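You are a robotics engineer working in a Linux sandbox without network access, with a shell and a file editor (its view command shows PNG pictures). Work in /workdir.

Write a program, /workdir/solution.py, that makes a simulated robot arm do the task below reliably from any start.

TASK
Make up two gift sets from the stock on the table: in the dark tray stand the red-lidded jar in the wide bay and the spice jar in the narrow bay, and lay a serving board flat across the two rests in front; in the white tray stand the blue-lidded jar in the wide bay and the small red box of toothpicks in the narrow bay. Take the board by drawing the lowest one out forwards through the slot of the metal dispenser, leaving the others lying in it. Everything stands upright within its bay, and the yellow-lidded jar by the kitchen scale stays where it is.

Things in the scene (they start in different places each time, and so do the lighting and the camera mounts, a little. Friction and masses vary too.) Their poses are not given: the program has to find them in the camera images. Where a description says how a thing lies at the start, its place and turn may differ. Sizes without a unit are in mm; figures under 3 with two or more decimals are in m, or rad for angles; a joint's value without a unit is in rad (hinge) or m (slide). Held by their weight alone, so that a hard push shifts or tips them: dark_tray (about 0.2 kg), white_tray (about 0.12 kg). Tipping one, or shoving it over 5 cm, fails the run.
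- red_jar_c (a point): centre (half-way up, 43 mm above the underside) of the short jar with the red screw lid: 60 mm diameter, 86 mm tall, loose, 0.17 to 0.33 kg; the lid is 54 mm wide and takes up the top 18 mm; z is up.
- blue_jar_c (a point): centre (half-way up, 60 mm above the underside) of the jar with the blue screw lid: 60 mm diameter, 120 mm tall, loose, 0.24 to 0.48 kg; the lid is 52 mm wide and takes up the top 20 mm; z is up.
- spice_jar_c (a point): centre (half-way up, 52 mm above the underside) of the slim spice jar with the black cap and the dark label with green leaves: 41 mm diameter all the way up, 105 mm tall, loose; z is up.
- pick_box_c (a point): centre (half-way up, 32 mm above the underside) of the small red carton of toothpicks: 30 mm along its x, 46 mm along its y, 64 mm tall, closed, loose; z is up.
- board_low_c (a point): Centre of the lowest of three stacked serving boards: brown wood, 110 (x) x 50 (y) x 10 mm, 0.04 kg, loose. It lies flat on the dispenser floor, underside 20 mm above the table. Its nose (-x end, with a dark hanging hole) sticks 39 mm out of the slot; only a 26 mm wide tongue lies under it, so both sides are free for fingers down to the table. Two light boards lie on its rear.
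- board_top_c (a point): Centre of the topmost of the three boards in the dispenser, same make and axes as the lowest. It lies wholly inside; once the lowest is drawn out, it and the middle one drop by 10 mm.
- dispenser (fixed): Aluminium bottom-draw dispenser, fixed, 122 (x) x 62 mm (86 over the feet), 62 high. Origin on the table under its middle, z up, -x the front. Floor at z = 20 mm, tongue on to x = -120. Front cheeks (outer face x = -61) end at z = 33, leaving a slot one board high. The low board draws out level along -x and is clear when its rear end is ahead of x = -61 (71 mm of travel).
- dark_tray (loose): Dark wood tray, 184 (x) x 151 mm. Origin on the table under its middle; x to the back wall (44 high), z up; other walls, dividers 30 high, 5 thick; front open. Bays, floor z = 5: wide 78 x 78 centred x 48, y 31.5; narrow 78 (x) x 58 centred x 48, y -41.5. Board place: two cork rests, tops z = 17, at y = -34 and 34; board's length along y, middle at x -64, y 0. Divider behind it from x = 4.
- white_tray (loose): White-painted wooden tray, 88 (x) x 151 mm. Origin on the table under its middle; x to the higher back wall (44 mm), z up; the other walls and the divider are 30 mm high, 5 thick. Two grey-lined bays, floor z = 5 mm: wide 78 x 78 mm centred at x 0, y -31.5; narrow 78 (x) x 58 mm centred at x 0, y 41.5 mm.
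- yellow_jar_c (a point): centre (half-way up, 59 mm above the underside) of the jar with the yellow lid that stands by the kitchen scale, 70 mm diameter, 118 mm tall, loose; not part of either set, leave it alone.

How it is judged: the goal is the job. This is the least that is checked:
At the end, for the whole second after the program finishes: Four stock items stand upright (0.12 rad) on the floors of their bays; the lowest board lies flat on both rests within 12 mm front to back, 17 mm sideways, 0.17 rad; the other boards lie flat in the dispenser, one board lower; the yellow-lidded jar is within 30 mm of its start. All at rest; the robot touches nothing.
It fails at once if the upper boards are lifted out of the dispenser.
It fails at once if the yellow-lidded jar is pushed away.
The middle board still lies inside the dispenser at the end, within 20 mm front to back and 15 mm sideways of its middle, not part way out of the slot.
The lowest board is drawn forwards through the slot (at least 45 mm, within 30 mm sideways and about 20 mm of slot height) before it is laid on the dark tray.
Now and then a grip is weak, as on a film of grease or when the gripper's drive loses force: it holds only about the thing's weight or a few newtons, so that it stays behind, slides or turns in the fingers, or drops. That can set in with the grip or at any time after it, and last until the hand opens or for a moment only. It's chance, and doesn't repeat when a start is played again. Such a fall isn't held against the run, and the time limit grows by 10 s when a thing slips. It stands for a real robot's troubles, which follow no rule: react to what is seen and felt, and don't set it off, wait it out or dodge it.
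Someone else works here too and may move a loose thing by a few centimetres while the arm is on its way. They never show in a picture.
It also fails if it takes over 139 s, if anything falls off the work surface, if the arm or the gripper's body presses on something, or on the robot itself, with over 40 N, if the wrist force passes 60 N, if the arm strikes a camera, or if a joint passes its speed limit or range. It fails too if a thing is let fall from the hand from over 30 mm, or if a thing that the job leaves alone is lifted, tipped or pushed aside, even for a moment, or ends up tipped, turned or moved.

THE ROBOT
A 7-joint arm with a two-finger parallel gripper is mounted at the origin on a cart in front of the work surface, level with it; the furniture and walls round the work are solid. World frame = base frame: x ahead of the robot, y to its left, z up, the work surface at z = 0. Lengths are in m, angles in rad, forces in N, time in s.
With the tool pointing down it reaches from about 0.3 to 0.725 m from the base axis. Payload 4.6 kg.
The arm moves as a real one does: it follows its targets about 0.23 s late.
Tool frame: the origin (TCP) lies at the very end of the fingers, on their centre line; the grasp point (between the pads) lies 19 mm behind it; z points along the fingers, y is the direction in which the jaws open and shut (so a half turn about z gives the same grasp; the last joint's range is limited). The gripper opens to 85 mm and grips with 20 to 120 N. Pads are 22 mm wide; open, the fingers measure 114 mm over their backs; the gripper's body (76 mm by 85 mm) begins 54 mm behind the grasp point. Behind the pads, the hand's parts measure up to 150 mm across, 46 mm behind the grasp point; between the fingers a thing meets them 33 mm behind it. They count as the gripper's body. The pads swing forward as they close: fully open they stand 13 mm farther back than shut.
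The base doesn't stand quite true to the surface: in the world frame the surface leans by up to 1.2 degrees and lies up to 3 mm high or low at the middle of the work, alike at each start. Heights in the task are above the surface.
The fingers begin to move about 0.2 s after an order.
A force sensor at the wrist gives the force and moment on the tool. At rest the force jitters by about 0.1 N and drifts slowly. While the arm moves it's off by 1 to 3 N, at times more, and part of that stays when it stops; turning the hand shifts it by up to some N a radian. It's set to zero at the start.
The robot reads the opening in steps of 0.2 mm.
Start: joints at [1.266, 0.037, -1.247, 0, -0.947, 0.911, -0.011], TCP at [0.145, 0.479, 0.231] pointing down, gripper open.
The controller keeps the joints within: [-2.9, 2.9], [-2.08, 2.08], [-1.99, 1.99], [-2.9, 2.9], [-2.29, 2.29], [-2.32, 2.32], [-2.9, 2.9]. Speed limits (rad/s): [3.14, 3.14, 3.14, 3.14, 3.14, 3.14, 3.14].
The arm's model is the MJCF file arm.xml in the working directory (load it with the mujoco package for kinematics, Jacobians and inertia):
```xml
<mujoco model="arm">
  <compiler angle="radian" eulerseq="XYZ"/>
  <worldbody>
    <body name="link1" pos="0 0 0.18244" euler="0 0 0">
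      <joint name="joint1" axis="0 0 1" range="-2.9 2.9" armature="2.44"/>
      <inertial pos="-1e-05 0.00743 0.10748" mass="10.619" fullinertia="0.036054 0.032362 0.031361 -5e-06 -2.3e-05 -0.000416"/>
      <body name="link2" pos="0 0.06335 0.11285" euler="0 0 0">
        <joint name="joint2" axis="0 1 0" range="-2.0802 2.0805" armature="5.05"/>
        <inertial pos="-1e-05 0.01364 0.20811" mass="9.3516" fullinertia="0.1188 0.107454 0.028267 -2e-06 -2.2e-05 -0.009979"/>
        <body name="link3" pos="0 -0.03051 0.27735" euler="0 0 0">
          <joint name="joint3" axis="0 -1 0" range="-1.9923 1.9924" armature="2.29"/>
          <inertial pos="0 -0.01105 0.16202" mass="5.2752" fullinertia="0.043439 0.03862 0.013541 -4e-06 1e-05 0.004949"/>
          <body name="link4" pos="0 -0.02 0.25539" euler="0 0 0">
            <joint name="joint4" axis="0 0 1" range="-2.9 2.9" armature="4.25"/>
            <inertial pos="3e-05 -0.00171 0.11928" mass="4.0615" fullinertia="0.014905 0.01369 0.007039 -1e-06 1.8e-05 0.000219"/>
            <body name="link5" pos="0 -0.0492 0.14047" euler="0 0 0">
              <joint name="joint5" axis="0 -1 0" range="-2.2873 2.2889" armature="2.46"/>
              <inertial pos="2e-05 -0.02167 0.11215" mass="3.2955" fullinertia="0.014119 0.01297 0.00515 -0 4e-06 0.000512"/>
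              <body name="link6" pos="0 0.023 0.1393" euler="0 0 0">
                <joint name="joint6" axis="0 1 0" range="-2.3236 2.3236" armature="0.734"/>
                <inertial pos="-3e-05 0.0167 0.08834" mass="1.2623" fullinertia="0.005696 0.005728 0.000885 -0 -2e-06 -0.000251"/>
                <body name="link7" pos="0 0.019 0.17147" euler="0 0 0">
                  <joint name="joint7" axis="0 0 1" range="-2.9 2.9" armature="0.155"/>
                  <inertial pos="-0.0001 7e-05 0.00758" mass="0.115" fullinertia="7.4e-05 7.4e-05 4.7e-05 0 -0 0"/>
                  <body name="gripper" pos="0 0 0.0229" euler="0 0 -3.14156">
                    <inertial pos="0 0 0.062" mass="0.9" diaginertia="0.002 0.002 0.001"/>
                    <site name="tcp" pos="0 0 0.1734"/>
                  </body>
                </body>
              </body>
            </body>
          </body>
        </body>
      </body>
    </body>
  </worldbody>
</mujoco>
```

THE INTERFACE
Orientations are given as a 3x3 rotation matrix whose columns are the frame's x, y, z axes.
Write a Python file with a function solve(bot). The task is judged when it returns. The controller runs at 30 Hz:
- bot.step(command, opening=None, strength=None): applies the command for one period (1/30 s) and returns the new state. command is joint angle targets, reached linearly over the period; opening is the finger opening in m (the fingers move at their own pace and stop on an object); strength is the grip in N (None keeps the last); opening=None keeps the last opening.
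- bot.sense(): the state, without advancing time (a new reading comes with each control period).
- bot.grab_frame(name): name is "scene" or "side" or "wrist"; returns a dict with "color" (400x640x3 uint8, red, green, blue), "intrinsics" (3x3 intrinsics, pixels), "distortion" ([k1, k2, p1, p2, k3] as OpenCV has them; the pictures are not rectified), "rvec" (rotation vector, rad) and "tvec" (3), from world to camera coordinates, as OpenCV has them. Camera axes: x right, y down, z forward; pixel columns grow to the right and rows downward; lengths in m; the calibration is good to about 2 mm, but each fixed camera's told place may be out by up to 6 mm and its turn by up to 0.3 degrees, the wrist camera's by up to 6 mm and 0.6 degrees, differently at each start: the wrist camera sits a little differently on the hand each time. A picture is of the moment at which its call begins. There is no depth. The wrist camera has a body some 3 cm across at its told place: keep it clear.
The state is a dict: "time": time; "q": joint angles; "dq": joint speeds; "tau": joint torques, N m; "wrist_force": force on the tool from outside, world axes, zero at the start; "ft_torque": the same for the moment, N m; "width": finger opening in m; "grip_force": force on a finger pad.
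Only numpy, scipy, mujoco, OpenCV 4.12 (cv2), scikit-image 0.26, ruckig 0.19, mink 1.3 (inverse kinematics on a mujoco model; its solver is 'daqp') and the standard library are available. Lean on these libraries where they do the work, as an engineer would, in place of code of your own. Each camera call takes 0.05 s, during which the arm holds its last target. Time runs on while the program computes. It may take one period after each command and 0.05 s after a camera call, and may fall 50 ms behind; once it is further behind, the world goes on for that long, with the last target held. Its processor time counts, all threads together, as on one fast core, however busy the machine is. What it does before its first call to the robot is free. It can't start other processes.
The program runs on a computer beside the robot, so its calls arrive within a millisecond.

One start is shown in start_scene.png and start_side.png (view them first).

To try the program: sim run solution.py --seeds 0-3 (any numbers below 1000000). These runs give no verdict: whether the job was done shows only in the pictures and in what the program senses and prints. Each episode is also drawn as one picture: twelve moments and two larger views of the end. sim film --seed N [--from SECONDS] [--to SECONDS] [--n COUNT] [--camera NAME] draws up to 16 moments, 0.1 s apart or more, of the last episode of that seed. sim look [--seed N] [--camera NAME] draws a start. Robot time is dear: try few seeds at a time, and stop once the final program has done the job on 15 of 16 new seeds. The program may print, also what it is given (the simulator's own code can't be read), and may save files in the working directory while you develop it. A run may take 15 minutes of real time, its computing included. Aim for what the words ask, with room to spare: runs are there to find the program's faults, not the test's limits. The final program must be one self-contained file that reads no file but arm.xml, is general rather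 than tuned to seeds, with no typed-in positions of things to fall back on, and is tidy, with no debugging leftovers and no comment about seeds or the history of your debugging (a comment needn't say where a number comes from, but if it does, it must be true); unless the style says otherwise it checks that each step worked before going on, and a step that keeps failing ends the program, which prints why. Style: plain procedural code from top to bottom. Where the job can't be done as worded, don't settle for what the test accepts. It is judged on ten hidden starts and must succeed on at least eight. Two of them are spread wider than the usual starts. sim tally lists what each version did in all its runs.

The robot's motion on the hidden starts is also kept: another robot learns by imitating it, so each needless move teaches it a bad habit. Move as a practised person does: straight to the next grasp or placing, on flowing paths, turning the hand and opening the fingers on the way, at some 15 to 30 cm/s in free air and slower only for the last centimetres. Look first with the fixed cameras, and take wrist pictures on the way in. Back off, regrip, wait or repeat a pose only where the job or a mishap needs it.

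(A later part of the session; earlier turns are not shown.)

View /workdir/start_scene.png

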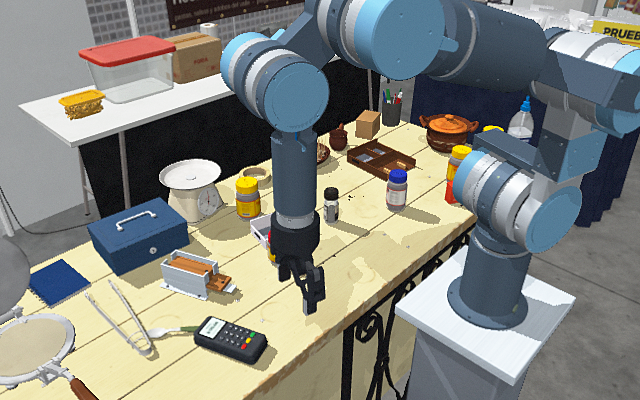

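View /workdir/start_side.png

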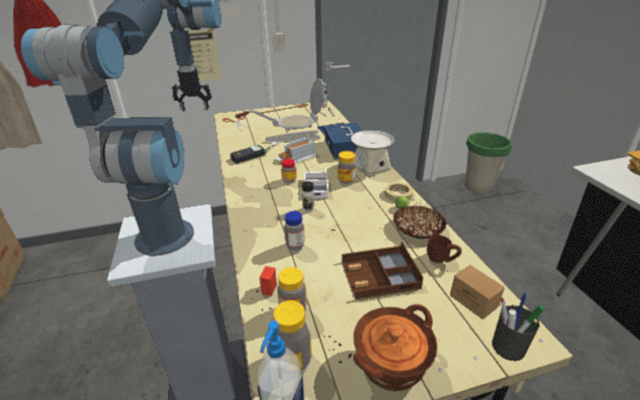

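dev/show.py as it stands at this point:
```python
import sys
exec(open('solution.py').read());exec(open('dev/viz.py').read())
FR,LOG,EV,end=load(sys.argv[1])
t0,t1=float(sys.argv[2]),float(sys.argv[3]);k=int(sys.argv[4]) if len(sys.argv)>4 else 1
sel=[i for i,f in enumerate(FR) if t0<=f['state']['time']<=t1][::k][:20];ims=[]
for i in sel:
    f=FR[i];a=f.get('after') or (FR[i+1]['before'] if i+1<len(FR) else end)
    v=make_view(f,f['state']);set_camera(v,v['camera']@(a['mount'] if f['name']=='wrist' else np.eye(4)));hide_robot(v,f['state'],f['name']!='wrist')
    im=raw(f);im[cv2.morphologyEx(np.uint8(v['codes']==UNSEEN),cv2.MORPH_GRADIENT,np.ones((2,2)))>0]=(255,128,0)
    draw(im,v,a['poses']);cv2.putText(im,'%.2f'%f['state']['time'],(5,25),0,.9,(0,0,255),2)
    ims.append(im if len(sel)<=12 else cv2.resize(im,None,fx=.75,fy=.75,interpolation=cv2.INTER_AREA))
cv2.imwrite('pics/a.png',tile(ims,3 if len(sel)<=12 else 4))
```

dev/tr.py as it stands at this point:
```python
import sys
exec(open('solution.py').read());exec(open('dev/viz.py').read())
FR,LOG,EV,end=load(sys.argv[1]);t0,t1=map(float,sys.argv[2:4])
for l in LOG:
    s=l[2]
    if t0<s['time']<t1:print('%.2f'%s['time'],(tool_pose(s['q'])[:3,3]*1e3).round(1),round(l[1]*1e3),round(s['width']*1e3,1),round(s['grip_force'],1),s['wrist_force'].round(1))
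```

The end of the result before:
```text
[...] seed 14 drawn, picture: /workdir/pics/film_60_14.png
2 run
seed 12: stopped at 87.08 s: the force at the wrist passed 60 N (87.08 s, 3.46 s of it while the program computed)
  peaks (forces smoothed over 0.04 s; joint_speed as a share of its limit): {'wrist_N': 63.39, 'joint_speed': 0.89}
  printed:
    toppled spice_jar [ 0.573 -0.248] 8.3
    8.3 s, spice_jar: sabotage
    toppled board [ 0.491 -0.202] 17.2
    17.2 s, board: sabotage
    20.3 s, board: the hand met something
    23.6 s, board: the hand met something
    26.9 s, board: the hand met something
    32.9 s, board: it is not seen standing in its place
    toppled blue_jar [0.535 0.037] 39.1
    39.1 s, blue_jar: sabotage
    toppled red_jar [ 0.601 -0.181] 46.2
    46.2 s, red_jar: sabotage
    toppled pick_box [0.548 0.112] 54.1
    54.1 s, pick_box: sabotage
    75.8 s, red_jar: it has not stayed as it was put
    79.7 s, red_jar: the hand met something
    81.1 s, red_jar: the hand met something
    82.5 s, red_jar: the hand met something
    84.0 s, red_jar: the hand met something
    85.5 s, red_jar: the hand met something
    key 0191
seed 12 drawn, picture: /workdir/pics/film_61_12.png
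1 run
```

```bash
cd /workdir && cat > dev/blk.py <<'E'
import sys
exec(open('solution.py').read());exec(open('dev/viz.py').read())
for key in sys.argv[1:]:
    FR,LOG,EV,end=load(key);riders['board']='dispenser';print(key,[e[:32] for e in EV[:5]])
    for f in FR[2:7]:
        poses.clear();poses.update(f['before']['poses'])
        print(' %.2f'%f['state']['time'],{n[:4]:(round(float(room_for_board([n]))*1e3),*xyy(poses[n])[:2].round().tolist()) for n in PLACES if n!='board'},xyy(poses['dark_tray']),xyy(poses['dispenser']))
E
python dev/blk.py 1211 9733 sabE; python dev/show.py sabE 72 87.5 2; python dev/tr.py sabE 19.9 20.5;python dev/tr.py sabE 79.3 79.9; python dev/tr.py sabE 86.5 87.5
```

View /workdir/pics/a.png

```text
1211 ["travel['red_jar', ('red_jar',)] ", "close_on['red_jar'] 2.07-2.56 ", "travel['red_jar', ('dark_tray',)", "place['red_jar'] 2.56-6.09 ", "travel['board', ('dispenser', 'b"]
 0.48 {'red_': (-16, 388.0, 244.0), 'spic': (73, 424.0, -188.0), 'blue': (1000, 320.0, -324.0), 'pick': (1000, 524.0, 48.0)} [ 580.  -273.3    0.    -8.6] [493.3 380.    0.   25.8]
 0.83 {'red_': (-15, 397.0, 236.0), 'spic': (73, 424.0, -188.0), 'blue': (1000, 320.0, -324.0), 'pick': (1000, 524.0, 48.0)} [ 580.  -273.3    0.    -8.6] [500.4 372.7  -0.   26.5]
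 1.18 {'red_': (-15, 397.0, 236.0), 'spic': (73, 424.0, -188.0), 'blue': (1000, 320.0, -324.0), 'pick': (1000, 524.0, 48.0)} [ 580.  -273.3    0.    -8.6] [500.4 372.7  -0.   26.5]
 1.53 {'red_': (-16, 396.0, 237.0), 'spic': (73, 424.0, -188.0), 'blue': (1000, 320.0, -324.0), 'pick': (1000, 531.0, 41.0)} [ 580.  -273.3    0.    -8.6] [500.4 372.7  -0.   26.5]
 1.88 {'red_': (-18, 396.0, 238.0), 'spic': (73, 424.0, -188.0), 'blue': (1000, 320.0, -324.0), 'pick': (1000, 531.0, 41.0)} [ 580.  -273.3    0.    -8.6] [500.4 372.7  -0.   26.5]
9733 ["travel['board', ('dispenser', 'b", "travel['red_jar', ('red_jar',)] ", "close_on['red_jar'] 2.62-3.17 ", "travel['red_jar', ('dark_tray',)", "place['red_jar'] 3.17-4.32 the g"]
 0.47 {'red_': (18, 468.0, 136.0), 'spic': (1000, 432.0, -32.0), 'blue': (1000, 532.0, -44.0), 'pick': (108, 388.0, -244.0)} [ 560.  -320.     0.     8.6] [506.7 286.7   0.   25.8]
 0.76 {'red_': (-5, 472.0, 139.0), 'spic': (1000, 432.0, -32.0), 'blue': (1000, 532.0, -44.0), 'pick': (108, 388.0, -244.0)} [ 560.  -320.     0.     8.6] [502.8 276.9  -0.   35.6]
 1.11 {'red_': (-5, 473.0, 138.0), 'spic': (1000, 432.0, -32.0), 'blue': (1000, 532.0, -44.0), 'pick': (108, 388.0, -244.0)} [ 560.  -320.     0.     8.6] [502.8 276.9  -0.   35.6]
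 1.46 {'red_': (-4, 474.0, 139.0), 'spic': (1000, 432.0, -32.0), 'blue': (1000, 532.0, -44.0), 'pick': (108, 388.0, -244.0)} [ 560.  -320.     0.     8.6] [502.8 276.9  -0.   35.6]
 1.81 {'red_': (-3, 475.0, 138.0), 'spic': (1000, 432.0, -32.0), 'blue': (1000, 532.0, -44.0), 'pick': (108, 388.0, -244.0)} [ 560.  -320.     0.     8.6] [502.8 276.9  -0.   35.6]
sabE ["travel['spice_jar', ('spice_jar'", "close_on['spice_jar'] 2.23-2.77 ", "travel['spice_jar'] 2.77-5.59 ", "relocate['spice_jar'] 8.29-9.00 ", "recover['spice_jar'] 8.26-9.00 "]
 0.45 {'red_': (50, 420.0, 88.0), 'spic': (-21, 400.0, 208.0), 'blue': (37, 396.0, -144.0), 'pick': (124, 332.0, -256.0)} [ 553.3 -200.     0.    -8.6] [586.7 300.    0.   25.8]
 0.80 {'red_': (50, 420.0, 88.0), 'spic': (-30, 411.0, 208.0), 'blue': (37, 396.0, -144.0), 'pick': (124, 332.0, -256.0)} [ 553.3 -200.     0.    -8.6] [586.7 300.    0.   25.8]
 1.15 {'red_': (50, 420.0, 88.0), 'spic': (-30, 411.0, 209.0), 'blue': (37, 396.0, -144.0), 'pick': (124, 332.0, -256.0)} [ 553.3 -200.     0.    -8.6] [586.7 300.    0.   25.8]
 1.50 {'red_': (51, 420.0, 88.0), 'spic': (-32, 411.0, 210.0), 'blue': (37, 396.0, -144.0), 'pick': (124, 332.0, -256.0)} [ 553.3 -200.     0.    -8.6] [588.5 295.7  -0.   22.7]
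 1.85 {'red_': (51, 420.0, 88.0), 'spic': (-33, 412.0, 211.0), 'blue': (37, 396.0, -144.0), 'pick': (124, 332.0, -256.0)} [ 553.3 -200.     0.    -8.6] [588.5 295.7  -0.   22.7]
19.93 [ 476.7 -183.9   22.2] 70 58.1 0.0 [ 0.6  1.1 -0.6]
19.97 [ 476.7 -184.    26.1] 70 62.9 0.0 [ 0.5  1.6 -0.4]
20.00 [ 476.7 -184.    30.7] 70 67.7 0.0 [ 0.6  1.6 -0.6]
20.03 [ 476.9 -184.2   36. ] 70 69.8 0.0 [0.4 2.7 0.5]
20.07 [ 477.1 -184.3   41.6] 70 70.0 0.0 [1.2 2.1 0.5]
20.10 [ 477.3 -184.5   47.4] 70 70.0 0.0 [0.2 2.1 0.3]
20.13 [ 477.4 -184.6   53.1] 70 70.0 0.0 [0.2 1.1 1. ]
20.17 [ 477.6 -184.7   58.4] 70 70.0 0.0 [0.8 1.2 1. ]
20.20 [ 477.7 -184.7   63.1] 70 70.0 0.0 [1.  1.3 1.2]
20.23 [ 477.7 -184.7   67.1] 70 70.0 0.0 [1.5 0.7 1.1]
20.27 [ 477.8 -184.7   70.2] 70 70.0 0.0 [1.6 0.8 1.5]
20.30 [ 477.7 -184.6   72.4] 70 70.0 0.0 [0.2 1.  1.3]
20.33 [ 477.6 -184.5   73.8] 70 70.0 0.0 [0.8 0.9 0.9]
20.42 [ 477.3 -184.3   75.3] 70 70.0 0.0 [0.6 1.3 0.2]
20.45 [ 477.1 -184.2   75.6] 70 70.0 0.0 [0.5 1.2 0.2]
20.48 [ 477.  -184.1   76.1] 70 70.0 0.0 [ 0.9  1.3 -0.4]
79.35 [ 602.8 -175.2  159.3] 44 54.0 19.0 [ 1.5 -0.3 -2.9]
79.38 [ 607.7 -180.1  157.6] 44 54.0 19.0 [ 1.5 -0.9 -1.5]
79.42 [ 611.8 -184.3  155.1] 44 54.0 19.0 [ 1.  -1.8 -1.9]
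79.45 [ 615.  -187.7  151.6] 44 54.0 19.0 [ 0.2 -1.5 -1.5]
79.48 [ 617.  -190.1  147.2] 44 54.0 19.0 [ 0.2 -1.4 -1.3]
79.52 [ 618.4 -191.8  142. ] 44 54.0 19.0 [-0.  -0.9 -1.8]
79.55 [ 619.8 -192.9  136.3] 44 54.0 19.0 [ 0.5 -1.4 -1.5]
79.58 [ 620.8 -193.5  130.2] 44 54.0 19.0 [-0.1 -1.  -1.6]
79.62 [ 621.3 -193.6  123.7] 44 54.0 27.4 [-2.   8.6 23.3]
79.65 [ 621.8 -193.2  118.2] 44 54.0 24.6 [-2.5  5.3 13.8]
79.68 [ 622.2 -193.1  112.5] 44 53.5 20.6 [ 1.2 -2.5 -6.4]
79.72 [ 621.6 -192.8  109.7] 44 53.3 20.3 [-1.3 -1.  -7.1]
79.75 [ 621.  -192.6  110.4] 44 53.3 21.1 [-0.8  0.  -5. ]
79.78 [ 620.8 -192.6  113.2] 44 53.3 21.2 [-1.7 -0.8 -4.6]
79.82 [ 621.2 -192.9  117.2] 44 53.3 21.2 [ 0.1 -1.5 -3. ]
79.85 [ 621.7 -193.2  121.7] 44 53.3 21.2 [ 0.5 -0.7 -2.7]
79.88 [ 622.  -193.4  126.3] 44 53.3 21.2 [-0.  -0.3 -2.1]
86.51 [ 645.9 -387.7  164.4] 44 53.3 25.2 [ 0.1  0.6 -2. ]
86.54 [ 645.  -390.8  162.4] 44 53.3 25.3 [ 0.9  0.6 -1.7]
86.58 [ 643.3 -394.4  160.4] 44 53.3 25.2 [-0.2  0.7 -2.1]
86.61 [ 641.6 -398.7  158. ] 44 53.3 25.3 [ 0.2  0.6 -2.4]
86.64 [ 639.6 -403.   155.2] 44 53.3 25.3 [-0.4  1.  -2.3]
86.67 [ 637.8 -407.6  151.9] 44 53.3 25.3 [-0.1  0.9 -2.5]
86.71 [ 636.1 -412.2  148.3] 44 53.3 25.3 [-1.2  0.4 -1.8]
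86.74 [ 635.  -416.8  144.2] 44 53.3 25.3 [-0.4 -0.9 -2. ]
86.83 [ 631.9 -426.4  130.3] 44 53.3 25.3 [ 0.8 -1.2 -1. ]
86.86 [ 630.3 -428.8  124. ] 44 53.3 26.1 [-0.8 -0.6  1.5]
86.89 [ 629.2 -430.5  118.1] 44 53.3 25.4 [-0.2 -0.9 -2.3]
86.92 [ 628.6 -431.5  112. ] 44 53.3 28.3 [2.8 4.  8.5]
86.96 [ 628.6 -432.2  106.1] 44 53.3 30.3 [3.3 1.7 3.6]
86.99 [ 628.6 -432.8  100. ] 44 53.3 29.9 [ 1.3 -0.8  2.2]
87.03 [ 628.6 -433.1   94.1] 44 53.3 28.1 [ 1.  -0.1  1. ]
87.06 [ 628.5 -433.    89.5] 44 53.3 49.2 [-9.4 26.8 96.7]
```

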